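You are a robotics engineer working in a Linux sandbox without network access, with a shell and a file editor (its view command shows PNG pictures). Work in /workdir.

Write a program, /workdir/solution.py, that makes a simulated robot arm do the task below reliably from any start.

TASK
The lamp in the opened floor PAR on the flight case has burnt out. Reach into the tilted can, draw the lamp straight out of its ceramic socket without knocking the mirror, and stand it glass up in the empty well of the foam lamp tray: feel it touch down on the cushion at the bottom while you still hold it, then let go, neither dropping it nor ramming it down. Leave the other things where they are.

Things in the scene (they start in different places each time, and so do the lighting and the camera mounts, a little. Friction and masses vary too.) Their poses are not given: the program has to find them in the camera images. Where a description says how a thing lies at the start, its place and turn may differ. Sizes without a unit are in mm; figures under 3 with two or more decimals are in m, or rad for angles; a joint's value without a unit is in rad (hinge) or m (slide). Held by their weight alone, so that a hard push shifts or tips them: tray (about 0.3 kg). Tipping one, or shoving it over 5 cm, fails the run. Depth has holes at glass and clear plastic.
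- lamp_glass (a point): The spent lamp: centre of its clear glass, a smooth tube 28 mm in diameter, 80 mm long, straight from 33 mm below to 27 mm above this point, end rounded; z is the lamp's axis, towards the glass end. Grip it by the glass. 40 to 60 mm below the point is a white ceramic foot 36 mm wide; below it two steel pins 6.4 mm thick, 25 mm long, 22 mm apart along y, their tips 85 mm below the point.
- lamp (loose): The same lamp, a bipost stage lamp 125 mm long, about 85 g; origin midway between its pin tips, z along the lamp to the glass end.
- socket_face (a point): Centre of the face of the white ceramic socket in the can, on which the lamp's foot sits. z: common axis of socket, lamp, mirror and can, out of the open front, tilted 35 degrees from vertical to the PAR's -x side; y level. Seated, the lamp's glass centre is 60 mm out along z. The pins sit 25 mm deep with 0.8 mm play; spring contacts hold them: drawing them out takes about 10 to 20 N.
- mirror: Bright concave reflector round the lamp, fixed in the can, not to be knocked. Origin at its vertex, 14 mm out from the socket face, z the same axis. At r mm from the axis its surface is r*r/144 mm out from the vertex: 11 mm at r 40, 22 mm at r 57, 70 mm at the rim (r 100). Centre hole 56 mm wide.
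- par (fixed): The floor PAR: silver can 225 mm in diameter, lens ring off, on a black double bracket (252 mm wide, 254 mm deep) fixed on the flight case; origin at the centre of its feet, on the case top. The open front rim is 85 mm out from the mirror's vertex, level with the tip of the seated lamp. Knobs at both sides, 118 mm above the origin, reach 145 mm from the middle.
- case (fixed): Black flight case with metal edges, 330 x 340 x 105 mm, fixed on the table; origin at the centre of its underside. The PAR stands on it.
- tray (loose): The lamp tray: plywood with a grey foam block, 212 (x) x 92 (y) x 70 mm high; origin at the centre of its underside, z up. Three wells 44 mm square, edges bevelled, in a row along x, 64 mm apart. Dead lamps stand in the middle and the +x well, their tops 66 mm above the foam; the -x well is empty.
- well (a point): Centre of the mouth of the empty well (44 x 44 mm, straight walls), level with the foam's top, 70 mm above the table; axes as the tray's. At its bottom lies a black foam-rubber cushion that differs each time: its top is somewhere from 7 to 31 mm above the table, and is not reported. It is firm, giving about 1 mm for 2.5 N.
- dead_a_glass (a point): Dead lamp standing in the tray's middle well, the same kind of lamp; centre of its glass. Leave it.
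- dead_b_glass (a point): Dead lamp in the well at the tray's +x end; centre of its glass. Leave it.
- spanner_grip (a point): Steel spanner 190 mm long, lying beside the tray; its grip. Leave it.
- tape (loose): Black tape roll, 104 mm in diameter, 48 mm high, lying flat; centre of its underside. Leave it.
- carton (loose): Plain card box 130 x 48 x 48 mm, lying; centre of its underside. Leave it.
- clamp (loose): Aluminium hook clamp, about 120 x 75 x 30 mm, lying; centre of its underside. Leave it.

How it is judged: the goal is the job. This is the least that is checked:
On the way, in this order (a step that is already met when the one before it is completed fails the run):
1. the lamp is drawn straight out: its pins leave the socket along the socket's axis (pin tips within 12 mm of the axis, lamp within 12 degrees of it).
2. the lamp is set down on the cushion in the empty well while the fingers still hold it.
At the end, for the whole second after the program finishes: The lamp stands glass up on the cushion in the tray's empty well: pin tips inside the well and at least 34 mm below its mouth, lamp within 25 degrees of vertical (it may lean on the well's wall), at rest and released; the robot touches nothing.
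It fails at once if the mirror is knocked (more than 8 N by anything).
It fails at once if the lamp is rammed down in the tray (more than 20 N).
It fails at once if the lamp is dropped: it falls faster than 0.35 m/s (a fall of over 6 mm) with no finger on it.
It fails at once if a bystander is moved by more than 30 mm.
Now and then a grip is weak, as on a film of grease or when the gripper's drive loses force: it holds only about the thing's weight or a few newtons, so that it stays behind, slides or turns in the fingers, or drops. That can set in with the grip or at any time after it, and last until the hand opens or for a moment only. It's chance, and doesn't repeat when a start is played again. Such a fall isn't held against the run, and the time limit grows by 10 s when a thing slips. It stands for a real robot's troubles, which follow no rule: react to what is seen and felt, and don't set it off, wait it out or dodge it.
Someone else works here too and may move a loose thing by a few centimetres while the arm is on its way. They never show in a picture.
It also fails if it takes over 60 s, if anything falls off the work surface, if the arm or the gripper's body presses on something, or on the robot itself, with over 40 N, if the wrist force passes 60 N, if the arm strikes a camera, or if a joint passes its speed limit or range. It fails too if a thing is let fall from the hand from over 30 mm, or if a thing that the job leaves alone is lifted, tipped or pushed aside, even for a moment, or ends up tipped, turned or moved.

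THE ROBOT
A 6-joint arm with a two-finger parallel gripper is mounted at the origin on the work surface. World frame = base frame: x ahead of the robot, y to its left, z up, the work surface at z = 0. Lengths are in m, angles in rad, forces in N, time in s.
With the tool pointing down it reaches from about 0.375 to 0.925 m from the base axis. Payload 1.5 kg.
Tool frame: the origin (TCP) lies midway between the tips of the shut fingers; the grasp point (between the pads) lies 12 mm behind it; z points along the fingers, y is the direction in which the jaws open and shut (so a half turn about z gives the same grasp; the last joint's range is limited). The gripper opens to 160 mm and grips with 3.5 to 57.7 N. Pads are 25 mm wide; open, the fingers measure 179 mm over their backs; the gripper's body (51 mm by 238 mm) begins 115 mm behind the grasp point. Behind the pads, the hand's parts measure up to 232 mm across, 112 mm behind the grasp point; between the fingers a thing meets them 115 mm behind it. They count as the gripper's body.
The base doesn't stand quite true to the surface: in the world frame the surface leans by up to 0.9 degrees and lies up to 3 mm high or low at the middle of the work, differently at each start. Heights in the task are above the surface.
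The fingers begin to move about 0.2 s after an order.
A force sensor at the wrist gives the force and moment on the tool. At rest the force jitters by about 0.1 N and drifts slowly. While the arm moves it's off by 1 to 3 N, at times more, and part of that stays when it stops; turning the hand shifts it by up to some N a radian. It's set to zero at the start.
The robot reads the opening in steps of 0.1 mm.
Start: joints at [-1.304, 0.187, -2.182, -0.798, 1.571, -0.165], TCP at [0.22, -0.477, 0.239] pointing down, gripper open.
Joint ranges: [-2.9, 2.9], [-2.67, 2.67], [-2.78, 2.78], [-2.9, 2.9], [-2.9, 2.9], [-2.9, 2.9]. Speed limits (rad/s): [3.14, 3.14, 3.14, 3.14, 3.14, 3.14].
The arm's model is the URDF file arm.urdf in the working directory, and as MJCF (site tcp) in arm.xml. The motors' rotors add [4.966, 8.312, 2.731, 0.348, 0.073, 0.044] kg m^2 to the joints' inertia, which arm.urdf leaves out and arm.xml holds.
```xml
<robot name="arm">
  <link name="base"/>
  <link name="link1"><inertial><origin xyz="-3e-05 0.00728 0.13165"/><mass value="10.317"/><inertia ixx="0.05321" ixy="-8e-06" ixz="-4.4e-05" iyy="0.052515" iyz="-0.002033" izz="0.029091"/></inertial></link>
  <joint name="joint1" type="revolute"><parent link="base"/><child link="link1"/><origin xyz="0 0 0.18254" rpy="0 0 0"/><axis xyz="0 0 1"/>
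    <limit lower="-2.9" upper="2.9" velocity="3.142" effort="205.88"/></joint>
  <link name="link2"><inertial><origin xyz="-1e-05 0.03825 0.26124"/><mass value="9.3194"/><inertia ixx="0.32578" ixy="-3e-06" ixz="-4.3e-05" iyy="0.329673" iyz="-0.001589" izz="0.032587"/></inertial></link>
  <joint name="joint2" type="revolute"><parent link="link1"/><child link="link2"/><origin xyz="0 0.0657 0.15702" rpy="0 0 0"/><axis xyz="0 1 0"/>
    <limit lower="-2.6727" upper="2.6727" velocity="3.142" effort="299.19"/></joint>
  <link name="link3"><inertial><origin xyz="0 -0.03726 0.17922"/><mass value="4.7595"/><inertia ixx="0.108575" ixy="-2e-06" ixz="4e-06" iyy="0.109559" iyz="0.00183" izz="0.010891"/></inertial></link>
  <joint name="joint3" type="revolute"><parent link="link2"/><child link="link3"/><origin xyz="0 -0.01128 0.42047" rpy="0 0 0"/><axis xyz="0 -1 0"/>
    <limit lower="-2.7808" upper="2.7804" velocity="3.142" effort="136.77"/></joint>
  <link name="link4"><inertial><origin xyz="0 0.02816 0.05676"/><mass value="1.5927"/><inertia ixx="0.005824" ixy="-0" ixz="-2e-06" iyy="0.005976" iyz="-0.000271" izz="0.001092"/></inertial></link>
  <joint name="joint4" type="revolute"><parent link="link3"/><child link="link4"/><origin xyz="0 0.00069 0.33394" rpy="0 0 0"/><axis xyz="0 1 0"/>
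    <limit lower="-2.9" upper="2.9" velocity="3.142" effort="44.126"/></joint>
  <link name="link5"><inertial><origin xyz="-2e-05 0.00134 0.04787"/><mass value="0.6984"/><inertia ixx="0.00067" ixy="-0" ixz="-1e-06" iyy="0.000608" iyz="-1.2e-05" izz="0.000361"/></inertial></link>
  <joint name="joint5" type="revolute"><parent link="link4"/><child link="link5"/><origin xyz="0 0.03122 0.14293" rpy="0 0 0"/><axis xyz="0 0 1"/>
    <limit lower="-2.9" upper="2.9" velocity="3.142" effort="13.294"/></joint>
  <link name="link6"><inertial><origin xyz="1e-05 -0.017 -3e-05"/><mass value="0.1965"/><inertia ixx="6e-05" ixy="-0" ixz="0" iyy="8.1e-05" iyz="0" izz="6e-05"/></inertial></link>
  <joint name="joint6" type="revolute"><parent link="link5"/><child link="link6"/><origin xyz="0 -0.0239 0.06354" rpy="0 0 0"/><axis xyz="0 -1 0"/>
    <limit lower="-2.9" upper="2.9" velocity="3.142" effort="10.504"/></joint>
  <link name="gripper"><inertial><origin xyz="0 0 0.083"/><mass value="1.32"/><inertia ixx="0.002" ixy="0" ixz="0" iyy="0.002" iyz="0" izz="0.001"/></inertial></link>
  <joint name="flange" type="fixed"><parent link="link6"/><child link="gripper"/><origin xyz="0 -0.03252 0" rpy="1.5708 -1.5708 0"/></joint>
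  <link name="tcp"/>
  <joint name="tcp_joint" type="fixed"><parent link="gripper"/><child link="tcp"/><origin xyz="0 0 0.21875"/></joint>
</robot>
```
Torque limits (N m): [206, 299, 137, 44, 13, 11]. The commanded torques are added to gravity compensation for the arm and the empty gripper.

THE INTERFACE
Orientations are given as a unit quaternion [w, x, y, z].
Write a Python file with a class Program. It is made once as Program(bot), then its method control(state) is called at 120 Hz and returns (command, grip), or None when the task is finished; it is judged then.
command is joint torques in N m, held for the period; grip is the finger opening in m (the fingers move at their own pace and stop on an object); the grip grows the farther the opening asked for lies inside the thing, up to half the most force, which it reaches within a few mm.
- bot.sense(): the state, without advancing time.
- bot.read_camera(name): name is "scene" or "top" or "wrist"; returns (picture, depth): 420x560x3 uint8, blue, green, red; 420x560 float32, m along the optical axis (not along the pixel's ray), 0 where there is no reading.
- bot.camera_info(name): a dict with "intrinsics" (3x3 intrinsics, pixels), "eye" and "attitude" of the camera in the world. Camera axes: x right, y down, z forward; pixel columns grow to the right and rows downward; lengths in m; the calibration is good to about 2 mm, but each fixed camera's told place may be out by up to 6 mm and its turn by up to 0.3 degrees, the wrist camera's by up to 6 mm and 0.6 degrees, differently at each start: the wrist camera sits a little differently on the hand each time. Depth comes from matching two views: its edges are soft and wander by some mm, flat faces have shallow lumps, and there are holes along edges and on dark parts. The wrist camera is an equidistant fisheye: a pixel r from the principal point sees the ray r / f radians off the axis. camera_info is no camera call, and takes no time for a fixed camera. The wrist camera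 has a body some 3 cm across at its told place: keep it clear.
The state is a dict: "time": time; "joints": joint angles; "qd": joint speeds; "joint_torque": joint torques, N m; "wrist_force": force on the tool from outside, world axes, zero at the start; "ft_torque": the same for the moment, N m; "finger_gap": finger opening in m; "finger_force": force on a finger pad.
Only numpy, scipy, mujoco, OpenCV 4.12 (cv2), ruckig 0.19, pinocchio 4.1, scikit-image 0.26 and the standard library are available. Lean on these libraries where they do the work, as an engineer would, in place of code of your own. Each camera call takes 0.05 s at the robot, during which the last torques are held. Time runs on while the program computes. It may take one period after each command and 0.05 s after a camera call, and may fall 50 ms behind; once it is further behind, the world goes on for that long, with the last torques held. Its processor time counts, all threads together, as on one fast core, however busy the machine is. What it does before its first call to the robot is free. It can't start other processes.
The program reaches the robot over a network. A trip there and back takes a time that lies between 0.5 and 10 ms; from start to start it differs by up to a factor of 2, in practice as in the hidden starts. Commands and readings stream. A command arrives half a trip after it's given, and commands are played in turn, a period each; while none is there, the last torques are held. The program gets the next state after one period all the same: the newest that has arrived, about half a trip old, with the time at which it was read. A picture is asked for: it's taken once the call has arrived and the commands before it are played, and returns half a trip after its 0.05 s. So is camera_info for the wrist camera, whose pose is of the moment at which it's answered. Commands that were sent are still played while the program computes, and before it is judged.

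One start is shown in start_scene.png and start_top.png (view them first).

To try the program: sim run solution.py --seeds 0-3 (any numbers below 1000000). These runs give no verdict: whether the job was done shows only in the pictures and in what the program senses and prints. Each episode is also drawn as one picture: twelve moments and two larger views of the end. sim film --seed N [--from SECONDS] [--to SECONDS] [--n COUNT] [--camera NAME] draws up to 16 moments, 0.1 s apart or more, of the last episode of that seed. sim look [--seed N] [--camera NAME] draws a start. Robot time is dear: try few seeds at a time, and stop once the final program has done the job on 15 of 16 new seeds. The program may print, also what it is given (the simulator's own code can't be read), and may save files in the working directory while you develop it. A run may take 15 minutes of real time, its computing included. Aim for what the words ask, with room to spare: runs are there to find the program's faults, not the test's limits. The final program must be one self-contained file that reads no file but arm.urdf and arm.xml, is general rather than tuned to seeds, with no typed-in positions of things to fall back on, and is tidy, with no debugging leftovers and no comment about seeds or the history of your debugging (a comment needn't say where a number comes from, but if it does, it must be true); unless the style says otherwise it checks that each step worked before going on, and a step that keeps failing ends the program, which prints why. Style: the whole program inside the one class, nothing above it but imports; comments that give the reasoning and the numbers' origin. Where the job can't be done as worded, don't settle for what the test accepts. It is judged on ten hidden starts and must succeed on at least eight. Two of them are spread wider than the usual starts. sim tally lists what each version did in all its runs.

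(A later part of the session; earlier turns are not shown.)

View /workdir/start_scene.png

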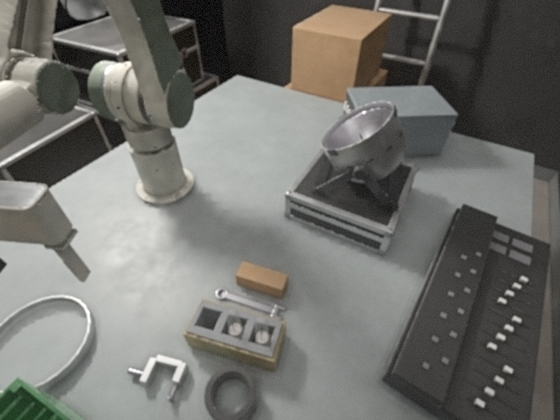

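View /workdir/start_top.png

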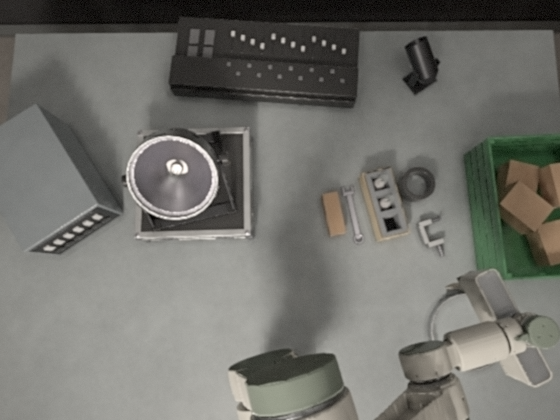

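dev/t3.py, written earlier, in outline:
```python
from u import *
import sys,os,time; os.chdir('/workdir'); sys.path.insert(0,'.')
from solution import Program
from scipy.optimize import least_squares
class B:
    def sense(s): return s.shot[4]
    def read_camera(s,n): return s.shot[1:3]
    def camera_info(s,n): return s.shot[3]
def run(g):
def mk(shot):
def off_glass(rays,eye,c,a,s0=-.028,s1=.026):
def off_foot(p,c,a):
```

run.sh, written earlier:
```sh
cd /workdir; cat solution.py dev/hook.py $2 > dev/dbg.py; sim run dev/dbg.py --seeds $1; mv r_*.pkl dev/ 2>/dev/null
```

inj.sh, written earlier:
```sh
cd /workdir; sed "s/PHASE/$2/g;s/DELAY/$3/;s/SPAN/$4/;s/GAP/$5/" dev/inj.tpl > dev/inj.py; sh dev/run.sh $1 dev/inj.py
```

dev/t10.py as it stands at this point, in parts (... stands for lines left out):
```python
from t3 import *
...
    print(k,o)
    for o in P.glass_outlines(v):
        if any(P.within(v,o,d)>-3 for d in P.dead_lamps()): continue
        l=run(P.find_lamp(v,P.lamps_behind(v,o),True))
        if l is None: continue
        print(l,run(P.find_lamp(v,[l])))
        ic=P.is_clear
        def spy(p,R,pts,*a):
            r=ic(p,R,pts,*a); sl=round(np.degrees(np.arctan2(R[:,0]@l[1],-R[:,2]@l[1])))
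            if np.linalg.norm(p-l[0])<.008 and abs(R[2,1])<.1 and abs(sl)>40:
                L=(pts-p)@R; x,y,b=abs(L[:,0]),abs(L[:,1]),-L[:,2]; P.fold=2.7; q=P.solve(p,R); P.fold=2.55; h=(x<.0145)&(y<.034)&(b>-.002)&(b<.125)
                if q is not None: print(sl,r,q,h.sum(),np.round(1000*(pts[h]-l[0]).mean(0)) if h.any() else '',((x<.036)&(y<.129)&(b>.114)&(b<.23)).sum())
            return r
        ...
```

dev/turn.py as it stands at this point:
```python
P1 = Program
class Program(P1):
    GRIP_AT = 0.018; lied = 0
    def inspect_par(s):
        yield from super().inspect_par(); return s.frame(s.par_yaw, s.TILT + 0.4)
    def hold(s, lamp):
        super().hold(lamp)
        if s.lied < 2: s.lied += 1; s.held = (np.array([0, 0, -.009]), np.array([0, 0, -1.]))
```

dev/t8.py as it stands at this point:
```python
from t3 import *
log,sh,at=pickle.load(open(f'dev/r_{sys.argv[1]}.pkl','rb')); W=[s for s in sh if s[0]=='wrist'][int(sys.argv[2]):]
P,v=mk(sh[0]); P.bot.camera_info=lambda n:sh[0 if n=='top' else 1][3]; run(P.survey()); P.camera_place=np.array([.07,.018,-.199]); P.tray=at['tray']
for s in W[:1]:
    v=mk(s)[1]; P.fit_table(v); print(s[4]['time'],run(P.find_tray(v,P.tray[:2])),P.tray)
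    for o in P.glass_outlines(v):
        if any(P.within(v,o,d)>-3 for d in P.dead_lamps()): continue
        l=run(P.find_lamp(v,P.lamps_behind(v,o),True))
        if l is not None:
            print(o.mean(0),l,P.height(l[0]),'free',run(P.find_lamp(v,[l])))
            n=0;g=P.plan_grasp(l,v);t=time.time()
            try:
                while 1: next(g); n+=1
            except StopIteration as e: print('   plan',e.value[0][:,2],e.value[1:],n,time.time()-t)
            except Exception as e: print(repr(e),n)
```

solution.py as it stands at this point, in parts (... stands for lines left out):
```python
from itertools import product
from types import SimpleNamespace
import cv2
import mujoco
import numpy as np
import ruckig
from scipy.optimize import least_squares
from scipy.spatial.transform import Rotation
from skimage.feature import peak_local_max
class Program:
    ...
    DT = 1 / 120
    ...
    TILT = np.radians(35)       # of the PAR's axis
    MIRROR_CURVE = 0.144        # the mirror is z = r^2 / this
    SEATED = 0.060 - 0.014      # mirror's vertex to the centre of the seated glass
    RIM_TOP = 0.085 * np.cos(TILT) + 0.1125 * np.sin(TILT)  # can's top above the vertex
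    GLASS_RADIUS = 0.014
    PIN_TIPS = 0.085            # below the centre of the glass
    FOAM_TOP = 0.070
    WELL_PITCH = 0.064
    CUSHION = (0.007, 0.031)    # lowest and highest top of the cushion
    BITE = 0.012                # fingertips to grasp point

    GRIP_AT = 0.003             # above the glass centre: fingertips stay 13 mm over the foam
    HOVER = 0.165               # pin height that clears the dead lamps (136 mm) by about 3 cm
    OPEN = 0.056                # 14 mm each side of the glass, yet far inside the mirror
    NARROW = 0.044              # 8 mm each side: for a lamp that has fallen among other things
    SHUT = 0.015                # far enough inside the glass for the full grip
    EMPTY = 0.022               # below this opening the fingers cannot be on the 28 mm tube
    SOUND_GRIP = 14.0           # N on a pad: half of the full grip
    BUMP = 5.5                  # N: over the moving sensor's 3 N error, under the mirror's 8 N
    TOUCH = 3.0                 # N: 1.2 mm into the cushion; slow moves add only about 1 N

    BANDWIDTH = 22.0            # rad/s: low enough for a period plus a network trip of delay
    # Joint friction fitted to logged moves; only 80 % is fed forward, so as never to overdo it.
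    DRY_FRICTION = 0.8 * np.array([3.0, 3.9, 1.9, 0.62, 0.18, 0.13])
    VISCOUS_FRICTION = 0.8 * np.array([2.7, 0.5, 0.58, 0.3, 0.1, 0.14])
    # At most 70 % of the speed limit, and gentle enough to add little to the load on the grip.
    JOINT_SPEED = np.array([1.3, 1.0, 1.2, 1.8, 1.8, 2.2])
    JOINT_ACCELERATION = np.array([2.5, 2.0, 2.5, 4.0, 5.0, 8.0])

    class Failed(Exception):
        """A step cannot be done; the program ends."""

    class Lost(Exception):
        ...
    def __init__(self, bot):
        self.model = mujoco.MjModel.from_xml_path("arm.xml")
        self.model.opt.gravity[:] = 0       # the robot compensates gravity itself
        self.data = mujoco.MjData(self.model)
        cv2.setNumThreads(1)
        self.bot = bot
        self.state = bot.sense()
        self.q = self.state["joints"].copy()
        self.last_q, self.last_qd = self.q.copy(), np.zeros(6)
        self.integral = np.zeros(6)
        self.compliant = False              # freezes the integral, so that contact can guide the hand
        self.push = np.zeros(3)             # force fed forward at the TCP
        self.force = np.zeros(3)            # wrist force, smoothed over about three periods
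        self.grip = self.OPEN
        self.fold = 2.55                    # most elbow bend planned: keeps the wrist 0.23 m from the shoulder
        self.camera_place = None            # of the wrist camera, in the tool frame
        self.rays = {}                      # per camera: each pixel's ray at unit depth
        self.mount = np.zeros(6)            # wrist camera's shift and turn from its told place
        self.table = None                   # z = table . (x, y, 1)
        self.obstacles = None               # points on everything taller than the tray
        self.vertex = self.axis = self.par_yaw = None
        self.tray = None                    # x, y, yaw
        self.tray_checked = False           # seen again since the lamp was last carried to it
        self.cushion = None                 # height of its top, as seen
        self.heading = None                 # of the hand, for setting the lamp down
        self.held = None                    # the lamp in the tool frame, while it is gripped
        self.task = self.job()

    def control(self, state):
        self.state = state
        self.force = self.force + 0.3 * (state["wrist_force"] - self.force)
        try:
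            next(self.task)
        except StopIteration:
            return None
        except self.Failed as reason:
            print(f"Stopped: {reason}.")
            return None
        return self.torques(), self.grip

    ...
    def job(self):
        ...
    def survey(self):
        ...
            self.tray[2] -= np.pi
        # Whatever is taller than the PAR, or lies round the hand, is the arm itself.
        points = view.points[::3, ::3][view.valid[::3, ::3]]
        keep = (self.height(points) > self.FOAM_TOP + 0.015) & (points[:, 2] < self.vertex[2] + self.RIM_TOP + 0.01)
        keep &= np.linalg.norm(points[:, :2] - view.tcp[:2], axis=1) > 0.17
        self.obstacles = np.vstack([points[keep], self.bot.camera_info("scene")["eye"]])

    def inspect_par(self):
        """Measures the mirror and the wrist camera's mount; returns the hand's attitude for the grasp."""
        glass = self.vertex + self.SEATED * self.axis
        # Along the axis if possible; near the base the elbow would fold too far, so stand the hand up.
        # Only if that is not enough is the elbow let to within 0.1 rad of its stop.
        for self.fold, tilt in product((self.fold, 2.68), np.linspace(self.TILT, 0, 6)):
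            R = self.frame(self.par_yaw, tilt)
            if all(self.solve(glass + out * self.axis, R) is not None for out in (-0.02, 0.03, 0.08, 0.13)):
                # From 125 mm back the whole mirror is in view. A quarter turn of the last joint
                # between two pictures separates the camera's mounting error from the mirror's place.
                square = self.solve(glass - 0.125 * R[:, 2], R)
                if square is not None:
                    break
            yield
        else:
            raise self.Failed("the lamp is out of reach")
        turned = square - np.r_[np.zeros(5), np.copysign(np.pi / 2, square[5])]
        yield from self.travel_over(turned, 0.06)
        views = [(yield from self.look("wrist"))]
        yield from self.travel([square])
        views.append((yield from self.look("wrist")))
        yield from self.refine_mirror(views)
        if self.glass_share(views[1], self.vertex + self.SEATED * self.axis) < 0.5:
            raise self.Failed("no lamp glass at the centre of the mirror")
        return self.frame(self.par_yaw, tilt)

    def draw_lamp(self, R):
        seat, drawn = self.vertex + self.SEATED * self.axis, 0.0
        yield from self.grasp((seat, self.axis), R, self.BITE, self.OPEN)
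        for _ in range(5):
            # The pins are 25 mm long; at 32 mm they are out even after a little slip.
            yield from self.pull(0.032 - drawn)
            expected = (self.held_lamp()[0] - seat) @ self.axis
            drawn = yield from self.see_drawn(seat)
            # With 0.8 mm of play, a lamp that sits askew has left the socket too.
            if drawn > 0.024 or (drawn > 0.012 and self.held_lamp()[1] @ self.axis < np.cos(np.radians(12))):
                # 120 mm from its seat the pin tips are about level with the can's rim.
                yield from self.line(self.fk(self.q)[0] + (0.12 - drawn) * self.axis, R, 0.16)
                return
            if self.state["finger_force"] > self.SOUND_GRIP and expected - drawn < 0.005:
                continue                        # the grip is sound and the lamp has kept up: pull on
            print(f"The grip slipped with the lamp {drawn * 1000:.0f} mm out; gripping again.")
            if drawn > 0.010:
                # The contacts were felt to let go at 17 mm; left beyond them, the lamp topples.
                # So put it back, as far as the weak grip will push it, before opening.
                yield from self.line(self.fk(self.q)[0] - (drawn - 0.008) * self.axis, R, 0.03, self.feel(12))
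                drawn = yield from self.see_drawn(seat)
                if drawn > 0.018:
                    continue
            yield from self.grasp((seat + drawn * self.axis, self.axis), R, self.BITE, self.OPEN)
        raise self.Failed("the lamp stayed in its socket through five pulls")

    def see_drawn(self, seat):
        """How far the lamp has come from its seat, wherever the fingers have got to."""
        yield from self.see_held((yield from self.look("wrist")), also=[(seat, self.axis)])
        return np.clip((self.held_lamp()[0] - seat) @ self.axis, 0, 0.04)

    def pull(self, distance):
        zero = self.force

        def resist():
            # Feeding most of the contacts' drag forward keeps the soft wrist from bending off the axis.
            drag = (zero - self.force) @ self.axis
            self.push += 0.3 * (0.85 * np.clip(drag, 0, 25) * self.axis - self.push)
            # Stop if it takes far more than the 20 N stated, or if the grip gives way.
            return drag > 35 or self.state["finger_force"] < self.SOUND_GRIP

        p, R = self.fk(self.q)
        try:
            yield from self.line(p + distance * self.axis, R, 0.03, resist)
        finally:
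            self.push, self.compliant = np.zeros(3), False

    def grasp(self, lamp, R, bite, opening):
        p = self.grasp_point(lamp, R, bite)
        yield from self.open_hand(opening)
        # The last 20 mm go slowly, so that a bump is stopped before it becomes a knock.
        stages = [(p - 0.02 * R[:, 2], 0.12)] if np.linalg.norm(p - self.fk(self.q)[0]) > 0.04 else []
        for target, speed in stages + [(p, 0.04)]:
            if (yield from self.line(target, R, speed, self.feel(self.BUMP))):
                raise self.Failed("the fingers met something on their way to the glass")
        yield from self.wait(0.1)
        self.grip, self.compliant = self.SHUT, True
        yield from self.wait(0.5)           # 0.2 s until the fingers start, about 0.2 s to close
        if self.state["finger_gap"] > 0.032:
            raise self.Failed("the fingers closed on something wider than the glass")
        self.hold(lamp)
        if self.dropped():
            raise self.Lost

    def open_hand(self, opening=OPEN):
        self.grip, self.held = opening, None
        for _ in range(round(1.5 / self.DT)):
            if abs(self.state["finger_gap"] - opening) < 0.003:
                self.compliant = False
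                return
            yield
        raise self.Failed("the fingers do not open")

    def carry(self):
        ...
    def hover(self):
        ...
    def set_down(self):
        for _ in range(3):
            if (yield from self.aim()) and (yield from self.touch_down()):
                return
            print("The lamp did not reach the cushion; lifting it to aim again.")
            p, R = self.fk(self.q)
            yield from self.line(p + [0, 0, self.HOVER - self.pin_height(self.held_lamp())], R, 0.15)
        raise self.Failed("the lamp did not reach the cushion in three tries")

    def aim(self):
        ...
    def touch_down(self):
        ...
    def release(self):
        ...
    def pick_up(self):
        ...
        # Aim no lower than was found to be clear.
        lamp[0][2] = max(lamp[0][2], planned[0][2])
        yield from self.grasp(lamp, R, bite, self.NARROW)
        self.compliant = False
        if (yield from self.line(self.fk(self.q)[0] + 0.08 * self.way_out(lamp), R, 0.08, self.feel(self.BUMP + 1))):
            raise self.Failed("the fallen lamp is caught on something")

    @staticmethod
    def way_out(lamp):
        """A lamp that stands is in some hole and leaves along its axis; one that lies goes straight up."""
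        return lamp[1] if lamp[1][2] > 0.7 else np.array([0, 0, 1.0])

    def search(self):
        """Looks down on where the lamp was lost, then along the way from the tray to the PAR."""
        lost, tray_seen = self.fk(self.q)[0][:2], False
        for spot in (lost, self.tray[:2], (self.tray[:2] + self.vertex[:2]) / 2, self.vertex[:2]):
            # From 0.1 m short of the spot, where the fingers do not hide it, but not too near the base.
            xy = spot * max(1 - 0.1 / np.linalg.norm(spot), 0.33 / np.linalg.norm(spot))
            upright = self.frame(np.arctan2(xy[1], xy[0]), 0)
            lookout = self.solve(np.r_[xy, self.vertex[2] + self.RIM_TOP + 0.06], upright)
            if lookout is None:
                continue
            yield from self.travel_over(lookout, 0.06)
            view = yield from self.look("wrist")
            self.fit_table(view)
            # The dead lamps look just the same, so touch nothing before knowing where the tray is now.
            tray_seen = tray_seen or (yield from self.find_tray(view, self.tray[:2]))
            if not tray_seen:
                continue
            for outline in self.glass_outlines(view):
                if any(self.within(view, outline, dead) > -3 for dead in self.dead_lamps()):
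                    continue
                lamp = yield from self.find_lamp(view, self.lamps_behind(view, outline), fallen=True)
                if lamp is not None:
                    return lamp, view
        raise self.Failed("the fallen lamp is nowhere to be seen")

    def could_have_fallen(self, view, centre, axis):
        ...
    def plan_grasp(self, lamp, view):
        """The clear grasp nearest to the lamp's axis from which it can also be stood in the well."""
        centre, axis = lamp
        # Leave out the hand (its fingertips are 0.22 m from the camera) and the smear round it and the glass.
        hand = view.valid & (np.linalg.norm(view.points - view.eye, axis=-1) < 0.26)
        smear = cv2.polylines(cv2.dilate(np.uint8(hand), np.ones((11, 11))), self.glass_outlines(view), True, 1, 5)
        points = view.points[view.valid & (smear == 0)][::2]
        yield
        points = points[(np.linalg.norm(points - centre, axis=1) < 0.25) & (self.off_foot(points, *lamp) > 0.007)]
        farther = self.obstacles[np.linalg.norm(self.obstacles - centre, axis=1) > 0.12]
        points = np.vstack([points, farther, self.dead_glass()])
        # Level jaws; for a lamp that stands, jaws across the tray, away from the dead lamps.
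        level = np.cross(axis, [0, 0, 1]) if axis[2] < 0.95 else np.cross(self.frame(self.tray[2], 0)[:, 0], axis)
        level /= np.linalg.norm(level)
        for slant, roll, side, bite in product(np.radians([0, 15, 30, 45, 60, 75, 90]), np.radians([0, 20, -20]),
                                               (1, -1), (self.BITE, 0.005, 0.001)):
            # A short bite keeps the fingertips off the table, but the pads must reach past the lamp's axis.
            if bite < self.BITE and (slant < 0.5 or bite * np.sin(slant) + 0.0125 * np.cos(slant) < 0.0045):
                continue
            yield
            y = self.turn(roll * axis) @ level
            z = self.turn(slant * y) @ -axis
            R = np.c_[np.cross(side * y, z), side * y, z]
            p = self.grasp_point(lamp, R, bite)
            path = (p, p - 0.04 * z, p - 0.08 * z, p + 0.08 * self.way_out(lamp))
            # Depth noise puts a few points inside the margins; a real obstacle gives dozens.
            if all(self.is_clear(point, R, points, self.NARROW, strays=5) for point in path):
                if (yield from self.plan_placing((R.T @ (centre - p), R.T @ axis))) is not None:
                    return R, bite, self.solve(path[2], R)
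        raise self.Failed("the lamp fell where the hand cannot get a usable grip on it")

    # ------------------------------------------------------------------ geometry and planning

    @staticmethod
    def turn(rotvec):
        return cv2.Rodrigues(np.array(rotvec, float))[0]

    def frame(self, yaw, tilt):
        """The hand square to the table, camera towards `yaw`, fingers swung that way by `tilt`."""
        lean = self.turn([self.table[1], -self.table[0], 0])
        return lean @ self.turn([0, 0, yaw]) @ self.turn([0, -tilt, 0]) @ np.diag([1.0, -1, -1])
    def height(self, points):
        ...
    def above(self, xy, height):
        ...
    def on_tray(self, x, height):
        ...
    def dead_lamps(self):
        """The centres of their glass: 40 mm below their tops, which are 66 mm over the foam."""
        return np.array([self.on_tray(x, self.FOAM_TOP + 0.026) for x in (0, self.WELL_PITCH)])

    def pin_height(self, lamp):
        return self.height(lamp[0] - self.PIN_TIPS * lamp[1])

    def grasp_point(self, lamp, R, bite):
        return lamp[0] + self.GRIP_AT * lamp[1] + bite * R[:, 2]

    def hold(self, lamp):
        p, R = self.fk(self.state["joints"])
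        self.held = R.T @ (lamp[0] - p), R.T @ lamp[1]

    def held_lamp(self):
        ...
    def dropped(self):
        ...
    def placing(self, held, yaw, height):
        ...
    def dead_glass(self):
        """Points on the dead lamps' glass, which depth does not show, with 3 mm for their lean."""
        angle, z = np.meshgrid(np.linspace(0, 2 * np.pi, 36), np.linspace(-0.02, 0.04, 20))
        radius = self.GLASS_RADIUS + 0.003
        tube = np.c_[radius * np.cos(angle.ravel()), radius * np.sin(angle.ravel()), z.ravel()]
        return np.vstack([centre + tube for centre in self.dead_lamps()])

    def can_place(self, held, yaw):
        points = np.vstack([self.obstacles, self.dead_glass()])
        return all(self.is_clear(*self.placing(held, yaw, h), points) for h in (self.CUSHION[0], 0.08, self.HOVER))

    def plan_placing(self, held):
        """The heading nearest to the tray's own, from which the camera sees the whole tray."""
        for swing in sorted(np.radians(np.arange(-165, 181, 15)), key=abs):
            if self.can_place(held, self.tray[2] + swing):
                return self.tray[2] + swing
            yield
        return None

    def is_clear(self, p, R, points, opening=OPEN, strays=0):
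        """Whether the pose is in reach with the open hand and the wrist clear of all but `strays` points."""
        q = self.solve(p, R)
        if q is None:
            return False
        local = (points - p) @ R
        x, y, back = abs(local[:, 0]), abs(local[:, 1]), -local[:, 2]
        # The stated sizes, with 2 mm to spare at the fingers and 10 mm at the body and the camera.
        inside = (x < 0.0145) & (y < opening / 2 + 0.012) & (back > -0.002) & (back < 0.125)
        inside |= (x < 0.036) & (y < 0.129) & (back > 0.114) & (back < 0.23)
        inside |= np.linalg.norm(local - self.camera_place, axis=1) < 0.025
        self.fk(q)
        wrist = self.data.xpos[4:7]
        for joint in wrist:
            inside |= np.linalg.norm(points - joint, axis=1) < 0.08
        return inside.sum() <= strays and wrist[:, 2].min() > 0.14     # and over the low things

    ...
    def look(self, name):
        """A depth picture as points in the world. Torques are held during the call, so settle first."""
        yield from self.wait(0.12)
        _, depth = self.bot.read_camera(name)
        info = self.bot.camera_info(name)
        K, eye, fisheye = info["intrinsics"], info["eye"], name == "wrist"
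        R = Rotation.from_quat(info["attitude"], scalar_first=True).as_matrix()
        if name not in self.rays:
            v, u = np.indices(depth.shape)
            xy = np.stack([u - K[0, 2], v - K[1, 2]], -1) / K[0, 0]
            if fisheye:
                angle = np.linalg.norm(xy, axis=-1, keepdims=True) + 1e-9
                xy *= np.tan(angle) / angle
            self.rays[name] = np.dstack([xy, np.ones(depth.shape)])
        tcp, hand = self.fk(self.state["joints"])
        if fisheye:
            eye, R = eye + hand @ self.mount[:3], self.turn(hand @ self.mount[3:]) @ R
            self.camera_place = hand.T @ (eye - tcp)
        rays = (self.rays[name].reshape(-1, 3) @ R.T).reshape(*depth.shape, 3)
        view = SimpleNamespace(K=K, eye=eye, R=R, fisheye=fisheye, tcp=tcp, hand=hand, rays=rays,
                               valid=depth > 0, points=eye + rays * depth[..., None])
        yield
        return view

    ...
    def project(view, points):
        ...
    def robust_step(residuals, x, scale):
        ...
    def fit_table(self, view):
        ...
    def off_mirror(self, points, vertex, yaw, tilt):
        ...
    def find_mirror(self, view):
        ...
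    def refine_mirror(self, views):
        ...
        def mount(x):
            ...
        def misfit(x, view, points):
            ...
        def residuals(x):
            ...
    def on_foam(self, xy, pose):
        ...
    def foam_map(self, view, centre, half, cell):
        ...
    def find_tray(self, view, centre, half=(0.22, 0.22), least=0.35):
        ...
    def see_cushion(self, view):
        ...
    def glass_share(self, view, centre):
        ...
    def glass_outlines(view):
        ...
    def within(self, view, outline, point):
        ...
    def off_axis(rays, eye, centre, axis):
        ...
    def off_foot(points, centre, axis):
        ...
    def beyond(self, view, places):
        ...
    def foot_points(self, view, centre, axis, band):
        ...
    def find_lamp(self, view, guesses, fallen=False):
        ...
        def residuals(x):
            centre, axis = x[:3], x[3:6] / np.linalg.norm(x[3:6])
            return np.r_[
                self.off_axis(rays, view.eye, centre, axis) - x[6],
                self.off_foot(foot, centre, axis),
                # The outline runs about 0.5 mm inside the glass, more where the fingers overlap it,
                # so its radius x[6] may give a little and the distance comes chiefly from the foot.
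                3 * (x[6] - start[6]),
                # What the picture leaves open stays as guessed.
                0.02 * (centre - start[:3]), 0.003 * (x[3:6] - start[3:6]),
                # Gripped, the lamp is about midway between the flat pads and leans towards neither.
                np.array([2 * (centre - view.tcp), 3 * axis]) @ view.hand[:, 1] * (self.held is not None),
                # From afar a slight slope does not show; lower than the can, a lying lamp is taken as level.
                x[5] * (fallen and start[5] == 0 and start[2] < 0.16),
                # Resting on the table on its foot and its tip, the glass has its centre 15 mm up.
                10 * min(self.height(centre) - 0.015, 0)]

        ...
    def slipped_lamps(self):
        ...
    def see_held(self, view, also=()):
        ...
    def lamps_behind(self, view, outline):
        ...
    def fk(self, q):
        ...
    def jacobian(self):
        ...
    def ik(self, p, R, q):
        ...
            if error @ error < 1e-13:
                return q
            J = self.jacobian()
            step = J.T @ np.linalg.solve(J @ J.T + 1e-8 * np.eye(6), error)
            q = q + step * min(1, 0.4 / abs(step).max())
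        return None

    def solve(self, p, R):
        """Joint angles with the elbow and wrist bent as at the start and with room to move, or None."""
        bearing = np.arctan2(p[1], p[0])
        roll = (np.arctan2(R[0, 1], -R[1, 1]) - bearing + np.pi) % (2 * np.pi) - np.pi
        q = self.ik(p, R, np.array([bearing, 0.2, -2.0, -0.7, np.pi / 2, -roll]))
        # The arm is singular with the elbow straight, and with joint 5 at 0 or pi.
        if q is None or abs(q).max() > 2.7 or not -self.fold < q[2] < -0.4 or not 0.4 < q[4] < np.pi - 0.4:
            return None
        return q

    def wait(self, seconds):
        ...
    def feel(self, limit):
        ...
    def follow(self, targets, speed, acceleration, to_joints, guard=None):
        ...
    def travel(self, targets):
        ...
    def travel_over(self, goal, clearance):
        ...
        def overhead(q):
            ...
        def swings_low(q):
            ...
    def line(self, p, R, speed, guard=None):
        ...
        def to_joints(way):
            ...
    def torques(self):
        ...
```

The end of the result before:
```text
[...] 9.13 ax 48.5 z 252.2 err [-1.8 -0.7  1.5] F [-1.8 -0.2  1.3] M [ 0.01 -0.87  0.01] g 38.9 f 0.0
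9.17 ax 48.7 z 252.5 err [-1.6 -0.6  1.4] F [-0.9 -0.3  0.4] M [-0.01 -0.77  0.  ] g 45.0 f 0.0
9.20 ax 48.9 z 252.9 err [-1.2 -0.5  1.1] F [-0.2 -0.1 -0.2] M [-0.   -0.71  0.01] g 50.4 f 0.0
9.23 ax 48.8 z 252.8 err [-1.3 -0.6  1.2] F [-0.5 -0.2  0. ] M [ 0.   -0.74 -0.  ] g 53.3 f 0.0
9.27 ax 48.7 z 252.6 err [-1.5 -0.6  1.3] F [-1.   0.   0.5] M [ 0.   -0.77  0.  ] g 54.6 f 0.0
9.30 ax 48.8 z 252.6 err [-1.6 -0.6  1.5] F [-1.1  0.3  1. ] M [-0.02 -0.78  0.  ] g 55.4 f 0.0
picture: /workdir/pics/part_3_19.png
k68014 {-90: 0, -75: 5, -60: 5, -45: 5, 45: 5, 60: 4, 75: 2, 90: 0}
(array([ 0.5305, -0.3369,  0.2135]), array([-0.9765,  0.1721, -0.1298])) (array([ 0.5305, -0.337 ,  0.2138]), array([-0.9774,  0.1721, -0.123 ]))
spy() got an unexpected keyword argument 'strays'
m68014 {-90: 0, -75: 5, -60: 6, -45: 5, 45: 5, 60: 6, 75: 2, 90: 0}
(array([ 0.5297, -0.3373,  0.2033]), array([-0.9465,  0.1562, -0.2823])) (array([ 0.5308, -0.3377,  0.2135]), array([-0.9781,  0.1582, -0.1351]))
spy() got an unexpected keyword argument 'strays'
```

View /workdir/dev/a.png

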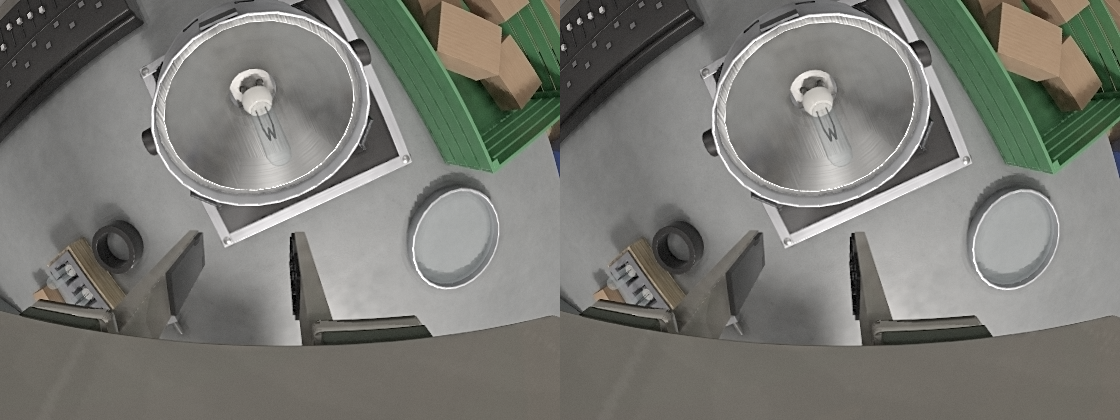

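```bash
cd /workdir; python3 - <<'E'
s=open('solution.py').read()
a=s.index("    def draw_lamp(self, R):"); b=s.index("    def grasp(self")
s=s[:a]+'''    def draw_lamp(self, R):
        seat, drawn, regrip = self.vertex + self.SEATED * self.axis, 0.0, True
        for _ in range(6):
            if regrip:
                yield from self.grasp((seat + drawn * self.axis, self.axis), R, self.BITE, self.OPEN)
            # The pins are 25 mm long; at 32 mm they are out even after a little slip. Fingers that
            # have slipped have less glass left to slide on, so they pull in short steps.
            yield from self.pull(0.032 - drawn if regrip else 0.009, self.CLAMPED - drawn)
            yield from self.see_held((yield from self.look("wrist")), also=[(seat, self.axis)])
            centre, axis = self.held_lamp()
            before, drawn = drawn, np.clip((centre - seat) @ self.axis, 0, 0.04)
            # With 0.8 mm of play, a lamp that sits askew has left the socket too.
            if drawn > 0.025 or (drawn > self.CLAMPED and axis @ self.axis < np.cos(np.radians(12))):
                # 120 mm from its seat the pin tips are about level with the can's rim.
                yield from self.line(self.fk(self.q)[0] + (0.12 - drawn) * self.axis, R, 0.16)
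                return
            # Where the lamp might topple, let go only if it no longer follows at all.
            regrip = drawn < self.CLAMPED or drawn - before < 0.003
            print(f"The grip slipped with the lamp {drawn * 1000:.0f} mm out;",
                  "gripping again." if regrip else "pulling on.")
        raise self.Failed("the lamp stayed in its socket through six pulls")

    def pull(self, distance, clamped_for):
        """Pulls along the axis. Stops at a jam, or if the grip gives way within the first `clamped_for`."""
        zero, (p, R) = self.force, self.fk(self.q)

        def resist():
            # Feeding most of the contacts' drag forward keeps the soft wrist from bending off the axis.
            drag = (zero - self.force) @ self.axis
            self.push += 0.3 * (0.85 * np.clip(drag, 0, 25) * self.axis - self.push)
            early = (self.fk(self.q)[0] - p) @ self.axis < clamped_for
            # 35 N is far more than the 20 N stated; 14 N on a pad is half of the full grip.
            return drag > 35 or (early and self.state["finger_force"] < 14)

        try:
            yield from self.line(p + distance * self.axis, R, 0.03, resist)
        finally:
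            self.push, self.compliant = np.zeros(3), False

'''+s[b:]
s=s.replace('''    SOUND_GRIP = 14.0           # N on a pad: half of the full grip
''','''    CLAMPED = 0.010             # drawn less, the lamp is firmly in its contacts (measured to let go at 17 mm)
''')
open('solution.py','w').write(s)
E
cd dev; sed -i 's/def spy(p,R,pts,\*a)/def spy(p,R,pts,*a,**kw)/; s/ic(p,R,pts,\*a)/ic(p,R,pts,*a,**kw)/' t10.py; python3 t10.py; sh weak.sh 19 pull 0.08 0 0.0281;  sh weak.sh 19 pull 0.25 0 0.0281; sh weak.sh 19 pull 0.5 0 0.0277
```

```text
k68014 {-90: 0, -75: 5, -60: 5, -45: 5, 45: 5, 60: 4, 75: 2, 90: 0}
(array([ 0.5305, -0.3369,  0.2135]), array([-0.9765,  0.1721, -0.1298])) (array([ 0.5305, -0.337 ,  0.2138]), array([-0.9774,  0.1721, -0.123 ]))
45 False [-0.9567  1.0149 -2.3744 -2.5638  2.1639  2.5971] 140 [-8.  5. -9.] 0
45 False [-0.962   1.008  -2.386  -2.566   2.1674  2.5924] 96 [-11.   5.  -9.] 0
-45 False [-0.9567  1.0149 -2.3744 -2.5638  2.1639 -0.5445] 140 [-8.  5. -9.] 0
-45 False [-0.962   1.008  -2.386  -2.566   2.1674 -0.5492] 96 [-11.   5.  -9.] 0
60 False [-0.8813  0.7145 -2.3782 -2.0494  1.9768  2.5458] 103 [-9.  4. -9.] 0
60 False [-0.8847  0.7024 -2.3855 -2.0433  1.9785  2.5426] 49 [-10.  11.  -8.] 0
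-60 False [-0.8813  0.7145 -2.3782 -2.0494  1.9768 -0.5958] 103 [-9.  4. -9.] 0
-60 False [-0.8847  0.7024 -2.3855 -2.0433  1.9785 -0.599 ] 49 [-10.  11.  -8.] 0
75 False [-0.8051  0.5069 -2.2516 -1.5099  1.798   2.548 ] 74 [-10.   6.  -9.] 0
-75 False [-0.8051  0.5069 -2.2516 -1.5099  1.798  -0.5936] 74 [-10.   6.  -9.] 0
90 False [-0.7363  0.4325 -2.0454 -1.0174  1.64    2.5836] 44 [-9. 14. -8.] 0
-90 False [-0.7363  0.4325 -2.0454 -1.0174  1.64   -0.558 ] 44 [-9. 14. -8.] 0
the lamp fell where the hand cannot get a usable grip on it
m68014 {-90: 0, -75: 5, -60: 6, -45: 5, 45: 5, 60: 6, 75: 2, 90: 0}
(array([ 0.5297, -0.3373,  0.2033]), array([-0.9465,  0.1562, -0.2823])) (array([ 0.5308, -0.3377,  0.2135]), array([-0.9781,  0.1582, -0.1351]))
60 False [-0.9323  0.9219 -2.3881 -2.3858  2.0984  2.5533] 361 [-11.   2.   1.] 0
60 False [-0.9369  0.9128 -2.3985 -2.385   2.1012  2.5491] 305 [-14.   2.   2.] 0
-60 False [-0.9323  0.922  -2.3881 -2.3858  2.0984 -0.5883] 361 [-11.   2.   1.] 0
-60 False [-0.9369  0.9128 -2.3985 -2.385   2.1012 -0.5925] 305 [-14.   2.   2.] 0
75 False [-0.854   0.6466 -2.3405 -1.8561  1.9091  2.5274] 316 [-5.  1.  1.] 0
-75 False [-0.854   0.6466 -2.3405 -1.8561  1.9091 -0.6142] 316 [-5.  1.  1.] 0
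90 False [-0.7788  0.4877 -2.183  -1.3357  1.7345  2.5458] 294 [-3.  0.  1.] 0
-90 False [-0.7788  0.4877 -2.183  -1.3358  1.7345 -0.5958] 294 [-3.  0.  1.] 0
the lamp fell where the hand cannot get a usable grip on it
seed 19: ran (21.74 s)
  peaks (forces smoothed over 0.04 s; joint_speed as a share of its limit): {'wrist_N': 7.63, 'joint_speed': 0.71}
  printed:
    0.47 tray True [0.475  0.1857 0.0198]
    4.57 par [ 0.5873 -0.3458  0.2138] -0.155 [-0.8823  3.1625  0.      0.3989 -0.345   0.    ]
    7.22 held [-0.2  0.1 -8.9] [ 0. -0.] gap 27.3 f 28.8
    7.76 held [-0.2  0.1 -8.8] [ 0.6 -0. ] gap 28.1 f 0.8
    The grip slipped with the lamp 7 mm out; gripping again.
    8.85 held [ 0.2 -0.  -9.3] [-0.  0.] gap 27.3 f 28.8
    10.03 held [-5.2 -0.  -8.8] [-4.2 -0. ] gap 27.3 f 28.8
    14.45 tray True [0.4724 0.179  0.0191]
    cushion seen 43 below
    14.48 held [-5.5 -0.2 -7.1] [-1.4  0. ] gap 27.3 f 28.8
    15.97 tray True [0.4718 0.1789 0.0151]
    16.00 held [-5.5 -0.2 -7.2] [-1.5  0. ] gap 27.3 f 28.8
    Touched down with 4.2 N, pins 45 mm below the mouth.
    Done: the lamp stands in the well.
    log 68014 20.4417
seed 19 drawn, picture: /workdir/pics/film_48_19.png
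1 run
seed 19: ran (23.77 s, 0.07 s of it while the program computed)
  peaks (forces smoothed over 0.04 s; joint_speed as a share of its limit): {'wrist_N': 7.3, 'joint_speed': 0.71}
  printed:
    0.47 tray True [0.475  0.1857 0.0198]
    4.57 par [ 0.5873 -0.3458  0.2138] -0.155 [-0.8823  3.1625  0.      0.3989 -0.345   0.    ]
    7.22 held [-0.2  0.1 -8.9] [ 0. -0.] gap 27.3 f 28.8
    8.64 held [-3.1 -0.5 11. ] [-2.4  0. ] gap 28.1 f 0.6
    The grip slipped with the lamp 12 mm out; pulling on.
    9.29 held [-5.9 -0.2 18.8] [-4.1 -0. ] gap 28.1 f 0.1
    The grip slipped with the lamp 13 mm out; gripping again.
    11.15 held [ 0.   0.2 -9.1] [ 0. -0.] gap 27.2 f 28.8
    12.13 held [-10.5  -0.3  -8.3] [-7.5 -0. ] gap 27.2 f 28.8
    16.57 tray True [0.4723 0.1791 0.0214]
    cushion seen 43 below
    16.61 held [-10.5  -0.3  -8.4] [-7.4  0. ] gap 27.2 f 28.8
    18.00 tray True [0.4719 0.1789 0.0158]
    18.03 held [-10.3  -0.5  -8.8] [-7.5  0. ] gap 27.2 f 28.8
    Touched down with 4.0 N, pins 45 mm below the mouth.
    Done: the lamp stands in the well.
    log 68014 22.4
seed 19 drawn, picture: /workdir/pics/film_49_19.png
1 run
seed 19: ran (11.07 s)
  peaks (forces smoothed over 0.04 s; joint_speed as a share of its limit): {'wrist_N': 7.3, 'joint_speed': 0.71}
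  printed:
    0.47 tray True [0.475  0.1857 0.0198]
    4.57 par [ 0.5873 -0.3458  0.2138] -0.155 [-0.8823  3.1625  0.      0.3989 -0.345   0.    ]
    7.22 held [-0.2  0.1 -8.9] [ 0. -0.] gap 27.3 f 28.8
    8.64 held [-0.1  0.1 -8.7] [ 0.2 -0. ] gap 27.8 f 5.1
    Stopped: no clear way to stand the lamp in the well.
    log 68014 9.7667
seed 19 drawn, picture: /workdir/pics/film_50_19.png
1 run
```

```bash
cd /workdir; python3 - <<'E'
s=open('solution.py').read()
def rep(a,b):
    global s
    assert s.count(a)==1,(s.count(a),a); s=s.replace(a,b)
a=s.index("    def inspect_par(self):"); b=s.index("        turned = square -")
s=s[:a]+'''    def choose_tilt(self):
        """The hand's tilt for the grasp, and the joint angles from which to view the mirror with it.

        Along the lamp if possible. With the PAR or the tray near the base the elbow would fold too
        far; a hand that stands more upright at the PAR moves the wrist outwards at both.
        """
        glass = self.vertex + self.SEATED * self.axis
        # First with room to spare, since the tray may yet be moved; then to within 0.1 rad of the stop.
        for fold, tilt in product((2.55, self.FOLD), np.linspace(self.TILT, 0, 6)):
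            yield
            R = self.frame(self.par_yaw, tilt)
            held = R.T @ (glass - self.grasp_point((glass, self.axis), R, self.GRIP)), R.T @ self.axis
            # From 125 mm back the whole mirror is in view.
            path = [glass - 0.125 * R[:, 2]] + [glass + out * self.axis for out in (-0.02, 0.03, 0.08, 0.13)]
            if all(self.solve(p, R, fold) is not None for p in path):
                if (yield from self.plan_placing(held, fold)) is not None:
                    return tilt, self.solve(path[0], R)
        raise self.Failed("the lamp or the well is out of reach")

    def inspect_par(self):
        """Measures the mirror and the wrist camera's mount; returns the hand's attitude for the grasp."""
        tilt, square = yield from self.choose_tilt()
        # A quarter turn of the last joint between two pictures separates the camera's
        # mounting error from the mirror's place.
'''+s[b:]
rep('''        self.fold = 2.55                    # most elbow bend planned: keeps the wrist 0.23 m from the shoulder
        self.camera_place = None            # of the wrist camera, in the tool frame
''','''        tcp, hand = self.fk(self.q)
        self.camera_place = hand.T @ (bot.camera_info("wrist")["eye"] - tcp)
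''')
rep('''            self.camera_place = hand.T @ (eye - tcp)
''','')
rep("def solve(self, p, R):","def solve(self, p, R, fold=FOLD):")
rep("-self.fold < q[2]","-fold < q[2]")
rep("def can_place(self, held, yaw):","def can_place(self, held, yaw, fold=FOLD):")
rep("        return all(self.is_clear(*self.placing(held, yaw, h), points) for h in (self.CUSHION[0], 0.08, self.HOVER))",
"""        return all(self.is_clear(*self.placing(held, yaw, height), points, fold=fold)
                   for height in (self.CUSHION[0], self.FOAM_TOP, self.HOVER))""")
rep("def plan_placing(self, held):","def plan_placing(self, held, fold=FOLD):")
rep("self.can_place(held, self.tray[2] + swing)","self.can_place(held, self.tray[2] + swing, fold)")
rep("opening=OPEN, strays=0):","opening=OPEN, strays=0, fold=FOLD):")
rep("        q = self.solve(p, R)\n","        q = self.solve(p, R, fold)\n")
rep('''    BITE = 0.012                # fingertips to grasp point

    GRIP_AT = 0.003             # above the glass centre: fingertips stay 13 mm over the foam
''','''
    # A grip: how far above the glass's centre it is, and how far the fingertips reach past that place.
    GRIP = (0.003, 0.012)       # keeps the fingertips 13 mm over the foam on the lowest cushion
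''')
rep('''    # At most 70 %''','''    FOLD = 2.68                 # most elbow bend that is planned; its stop is at 2.78
    # At most 70 %''')
rep('''    def grasp_point(self, lamp, R, bite):
        return lamp[0] + self.GRIP_AT * lamp[1] + bite * R[:, 2]''','''    @staticmethod
    def grasp_point(lamp, R, grip):
        return lamp[0] + grip[0] * lamp[1] + grip[1] * R[:, 2]''')
rep('''        for slant, roll, side, bite in product(np.radians([0, 15, 30, 45, 60, 75, 90]), np.radians([0, 20, -20]),
                                               (1, -1), (self.BITE, 0.005, 0.001)):
            # A short bite keeps the fingertips off the table, but the pads must reach past the lamp's axis.
            if bite < self.BITE and (slant < 0.5 or bite * np.sin(slant) + 0.0125 * np.cos(slant) < 0.0045):
''','''        # Shorter grips, and grips nearer the foot, keep the fingertips off what the lamp lies on.
        grips = [self.GRIP, *product((self.GRIP[0], -0.008), (0.005, 0.001))]
        for slant, roll, side, grip in product(np.radians(np.arange(0, 91, 15)), np.radians([0, 20, -20]),
                                               (1, -1), grips):
            # They are for a slanted hand only, and the 25 mm pads must still reach well past the lamp's axis.
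            if grip != self.GRIP and (slant < 0.5 or grip[1] * np.sin(slant) + 0.0125 * np.cos(slant) < 0.004):
''')
a=s.index("            if regrip:\n"); b=s.index("            yield from self.see_held((yield from self.look(\"wrist\")), also")
s=s[:a]+'''            if regrip:
                yield from self.grasp(lamp, R, self.GRIP, self.OPEN)
            # The pins are 25 mm long; at 32 mm they are out even after a little slip. Fingers that
            # have slipped have less glass left to slide on, so they pull in short steps.
            goal = 0.032 if regrip else drawn + 0.009
            yield from self.pull(seat + goal * self.axis, self.CLAMPED - drawn)
'''+s[b:]
rep('''        for _ in range(6):
            if regrip''','''        lamp = (seat, self.axis)
        for _ in range(6):
            if regrip''')
rep("also=[(seat, self.axis)])","also=[lamp])")
rep('''                yield from self.line(self.fk(self.q)[0] + (0.12 - drawn) * self.axis, R, 0.16)
''','''                p, R = self.fk(self.q)
                yield from self.line(p + (0.12 - drawn) * self.axis, R, 0.16)
''')
rep('''"gripping again." if regrip else "pulling on.")
''','''"gripping again." if regrip else "pulling on.")
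            if regrip:
                # Partly drawn, it sags by some degrees when let go.
                yield from self.open_hand()
                lamp = (yield from self.find_lamp((yield from self.look("wrist")), [(centre, axis)]))
                if lamp is None or lamp[1] @ self.axis < np.cos(np.radians(20)):
                    raise self.Lost
''')
rep('''    def pull(self, distance, clamped_for):
        """Pulls along the axis. Stops at a jam, or if the grip gives way within the first `clamped_for`."""''','''    def pull(self, goal, clamped_for):
        """Pulls until the glass's centre is at `goal`, with the lamp along the socket's axis.

        Stops at a jam, or if the grip gives way within the first `clamped_for` of the way.
        """''')
rep('''        try:
            yield from self.line(p + distance * self.axis, R, 0.03, resist)''','''        straight = Rotation.align_vectors([self.axis], [R @ self.held[1]])[0].as_matrix() @ R
        try:
            yield from self.line(goal - straight @ self.held[0], straight, 0.03, resist)''')
rep('''                if lamp is not None:
                    return lamp, view''','''                if lamp is not None:
                    # The guess was rough; a second fit from the first one's result settles it.
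                    return (yield from self.find_lamp(view, [lamp], fallen=True)) or lamp, view''')
rep("start[5] == 0 and","abs(start[5]) < 0.005 and")
s=s.replace("R, bite","R, grip")
s=s.replace("self.grip = self.OPEN","self.opening = self.OPEN").replace("self.torques(), self.grip","self.torques(), self.opening").replace("self.grip, self.","self.opening, self.")
assert 'bite' not in s.lower() and 'self.grip' not in s
open('solution.py','w').write(s)
E
cd dev; sed -i 's/GRIP_AT = 0.018/GRIP = (0.018,0.012)/' turn.py
sed -i 's/        if l is not None:/        if l is not None:\n            l=run(P.find_lamp(v,[l],True)) or l/' t8.py
for k in k68014 m68014 k810; do python3 t8.py $k -1; done
cat > t11.py <<'E'
from t3 import *
log,sh,at=pickle.load(open('dev/r_69628.pkl','rb'))
P,v=mk(sh[0]); P.bot.camera_info=lambda n:sh[0][3] if n=='top' else dict(eye=np.array([.77,-.55,.76])); run(P.survey()); P.camera_place=np.array([.07,.018,-.199])
par=np.linalg.norm(P.obstacles[:,:2]-P.vertex[:2],axis=1)<.27; fixed=P.obstacles[~par]; fixed=fixed[np.linalg.norm(fixed[:,:2]-P.tray[:2],axis=1)>.12]; PP=(P.obstacles[par]-P.vertex)@P.turn([0,0,P.par_yaw])
q0=P.q.copy(); rng=np.random.default_rng(1); P.state=dict(P.state,finger_gap=.027)
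from scipy.spatial import cKDTree
hand=np.array([[x,y,z] for x in(-.013,.013) for y in(-.04,.04) for z in(0,-.06)]+[[x,y,z] for x in(-.026,.026) for y in(-.12,-.06,0,.06,.12) for z in (-.125,-.2)]+[[.07,.018,-.19],[0,0,-.32]])
res=[]
for n in range(150):
    sg=rng.choice([-1,1]); P.vertex=np.array([rng.uniform(.40,.75),sg*rng.uniform(.12,.36),.215]); P.par_yaw=rng.uniform(-.5,.5); F=P.frame(P.par_yaw,P.TILT); P.axis=-F[:,2]
    P.tray=np.array([rng.uniform(.42,.72),-sg*rng.uniform(.13,.40),rng.uniform(-.7,.7)])
    if abs(P.tray[1]-P.vertex[1])<.33: continue
    P.obstacles=np.vstack([fixed,PP@P.turn([0,0,P.par_yaw]).T+P.vertex]); T=cKDTree(np.vstack([P.obstacles,P.dead_glass()]))
    P.q=q0; P.held=None; P.look=lambda n:(yield); P.refine_mirror=lambda v:(yield); P.glass_share=lambda *a:1
    def go(g,pts):
        d=9;n=0;vm=0;qm=0
        try:
            while 1:
                q=P.q; next(g); n+=1; vm=max(vm,abs(P.q-q).max()*120); qm=max(qm,abs(P.q).max())
                if n%4==0: p,R=fk(P.q); d=min(d,T.query(p+pts@R.T)[0].min())
        except StopIteration as e: return e.value,[d*1000,n/120,vm,qm]
    try:
        R,s1=go(P.inspect_par(),hand); lamp=(P.vertex+.046*P.axis,P.axis); p=P.grasp_point(lamp,R,P.GRIP); _,s2=go(P.line(p,R,.12),hand)
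        P.held=(R.T@(lamp[0]-p),R.T@P.axis); pts=np.vstack([hand,P.held[0]-.085*P.held[1]])
        _,s3=go(P.line(p+.12*P.axis,R,.16),hand); yaw,s4=go(P.carry(),pts)
        if P.heading is None: _,s4=go(P.hover(),pts)
        _,s5=go(P.line(*P.placing(P.held,P.heading,.005),.12),hand)
        r=np.array([s1,s2,s3,s4,s5]); res.append(r)
        if r[:,0].min()<14 or abs(P.heading-P.tray[2])>.01: print(P.vertex[:2],round(P.par_yaw,2),P.tray,round(np.degrees(np.arccos(-R[2,2]))),round(P.heading-P.tray[2],2),r[:,0].round())
    except Exception as e: print(P.vertex,P.par_yaw,P.tray,repr(e))
res=np.array(res); print(len(res)); print(res.min(0)[:,0]); print(res.max(0))
E
python3 t11.py
```

```text
12.55 True [0.476  0.1724 0.0134]
[270.4218 133.7551] (array([ 0.5305, -0.337 ,  0.2138]), array([-0.9774,  0.1721, -0.123 ])) 0.21495957175705363 free (array([ 0.5305, -0.337 ,  0.2139]), array([-0.9782,  0.1706, -0.1182]))
   plan [ 0.37   -0.0651 -0.9267] ((-0.008, 0.001), array([-0.8272,  0.2626, -2.2291, -1.2325,  1.801 ,  2.525 ])) 117 0.2528254985809326
13.1667 True [0.477  0.1724 0.0217]
[271.4521 134.5137] (array([ 0.5308, -0.3377,  0.2135]), array([-0.9781,  0.1582, -0.1351])) 0.21468737069783758 free (array([ 0.5306, -0.3377,  0.2133]), array([-0.9786,  0.1598, -0.1298]))
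   plan [ 0.382  -0.0618 -0.9221] ((-0.008, 0.001), array([-0.8354,  0.2664, -2.2375, -1.2498,  1.815 ,  2.5057])) 117 0.23269057273864746
11.4 True [ 0.4805  0.2522 -0.3327]
[276.875  107.6458] (array([ 0.3866, -0.2086,  0.2367]), array([-0.9609, -0.1238,  0.2475])) 0.23110682812672087 free (array([ 0.3866, -0.2086,  0.2368]), array([-0.9601, -0.1245,  0.2503]))
   plan [ 0.2679  0.0345 -0.9628] ((0.003, 0.005), array([-0.8905, -0.2862, -2.493 , -0.7821,  1.8028,  2.1401])) 76 0.09596729278564453
[0.4089 0.1603] 0.25 [ 0.4452 -0.2144 -0.3427] 1 -1.31 [43. 15. 15. 54.  5.]
141
[42.7329 14.198  14.2104 41.5657  5.2852]
[[95.3982  4.6583  2.2     2.5302]
 [16.2604  1.425   0.6205  2.5548]
 [16.2731  1.125   0.8147  2.5548]
 [55.6829  4.1833  2.2     2.5399]
 [47.0479  1.6417  0.565   2.5339]]
```

```bash
cd /workdir/dev; sed -i 's/s.grip,/s.opening,/' hook.py; sh weak.sh 19 pull 0.25 0 0.0281; sh weak.sh 19 pull 0.5 0 0.0277; sh run.sh 15 dev/turn.py; sh inj.sh 19 pull 0.5 0.5 0.04
```

```text
seed 19: stopped at 0.00 s: the program stopped with an error, or used up its computing time (0.0 s)
  peaks (forces smoothed over 0.04 s; joint_speed as a share of its limit): {'wrist_N': 0.0, 'joint_speed': 0.0}
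  printed:
    Traceback (most recent call last):
      File "/workdir/dev/dbg.py", line 1011, in __init__
        super().__init__(Spy(bot, s))
        ~~~~~~~~~~~~~~~~^^^^^^^^^^^^^
      File "/workdir/dev/dbg.py", line 79, in __init__
        self.camera_place = hand.T @ (bot.camera_info("wrist")["eye"] - tcp)
                                      ~~~~~~~~~~~~~~~^^^^^^^^^
      File "/workdir/dev/dbg.py", line 1007, in camera_info
        i = s.b.camera_info(n); s.o.shots.append((n, *s.last, i, s.o.state, s.o.mount.copy())); return i
                                                      ^^^^^^
    AttributeError: 'Spy' object has no attribute 'last'
1 run
seed 19: stopped at 0.00 s: the program stopped with an error, or used up its computing time (0.0 s)
  peaks (forces smoothed over 0.04 s; joint_speed as a share of its limit): {'wrist_N': 0.0, 'joint_speed': 0.0}
  printed:
    Traceback (most recent call last):
      File "/workdir/dev/dbg.py", line 1011, in __init__
        super().__init__(Spy(bot, s))
        ~~~~~~~~~~~~~~~~^^^^^^^^^^^^^
      File "/workdir/dev/dbg.py", line 79, in __init__
        self.camera_place = hand.T @ (bot.camera_info("wrist")["eye"] - tcp)
                                      ~~~~~~~~~~~~~~~^^^^^^^^^
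      File "/workdir/dev/dbg.py", line 1007, in camera_info
        i = s.b.camera_info(n); s.o.shots.append((n, *s.last, i, s.o.state, s.o.mount.copy())); return i
                                                      ^^^^^^
    AttributeError: 'Spy' object has no attribute 'last'
1 run
seed 15: stopped at 0.00 s: the program stopped with an error, or used up its computing time (0.0 s)
  peaks (forces smoothed over 0.04 s; joint_speed as a share of its limit): {'wrist_N': 0.0, 'joint_speed': 0.0}
  printed:
    Traceback (most recent call last):
      File "/workdir/dev/dbg.py", line 1011, in __init__
        super().__init__(Spy(bot, s))
        ~~~~~~~~~~~~~~~~^^^^^^^^^^^^^
      File "/workdir/dev/dbg.py", line 79, in __init__
        self.camera_place = hand.T @ (bot.camera_info("wrist")["eye"] - tcp)
                                      ~~~~~~~~~~~~~~~^^^^^^^^^
      File "/workdir/dev/dbg.py", line 1007, in camera_info
        i = s.b.camera_info(n); s.o.shots.append((n, *s.last, i, s.o.state, s.o.mount.copy())); return i
                                                      ^^^^^^
    AttributeError: 'Spy' object has no attribute 'last'
1 run
seed 19: stopped at 0.00 s: the program stopped with an error, or used up its computing time (0.0 s)
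  peaks (forces smoothed over 0.04 s; joint_speed as a share of its limit): {'wrist_N': 0.0, 'joint_speed': 0.0}
  printed:
    Traceback (most recent call last):
      File "/workdir/dev/dbg.py", line 1011, in __init__
        super().__init__(Spy(bot, s))
        ~~~~~~~~~~~~~~~~^^^^^^^^^^^^^
      File "/workdir/dev/dbg.py", line 79, in __init__
        self.camera_place = hand.T @ (bot.camera_info("wrist")["eye"] - tcp)
                                      ~~~~~~~~~~~~~~~^^^^^^^^^
      File "/workdir/dev/dbg.py", line 1007, in camera_info
        i = s.b.camera_info(n); s.o.shots.append((n, *s.last, i, s.o.state, s.o.mount.copy())); return i
                                                      ^^^^^^
    AttributeError: 'Spy' object has no attribute 'last'
1 run
```

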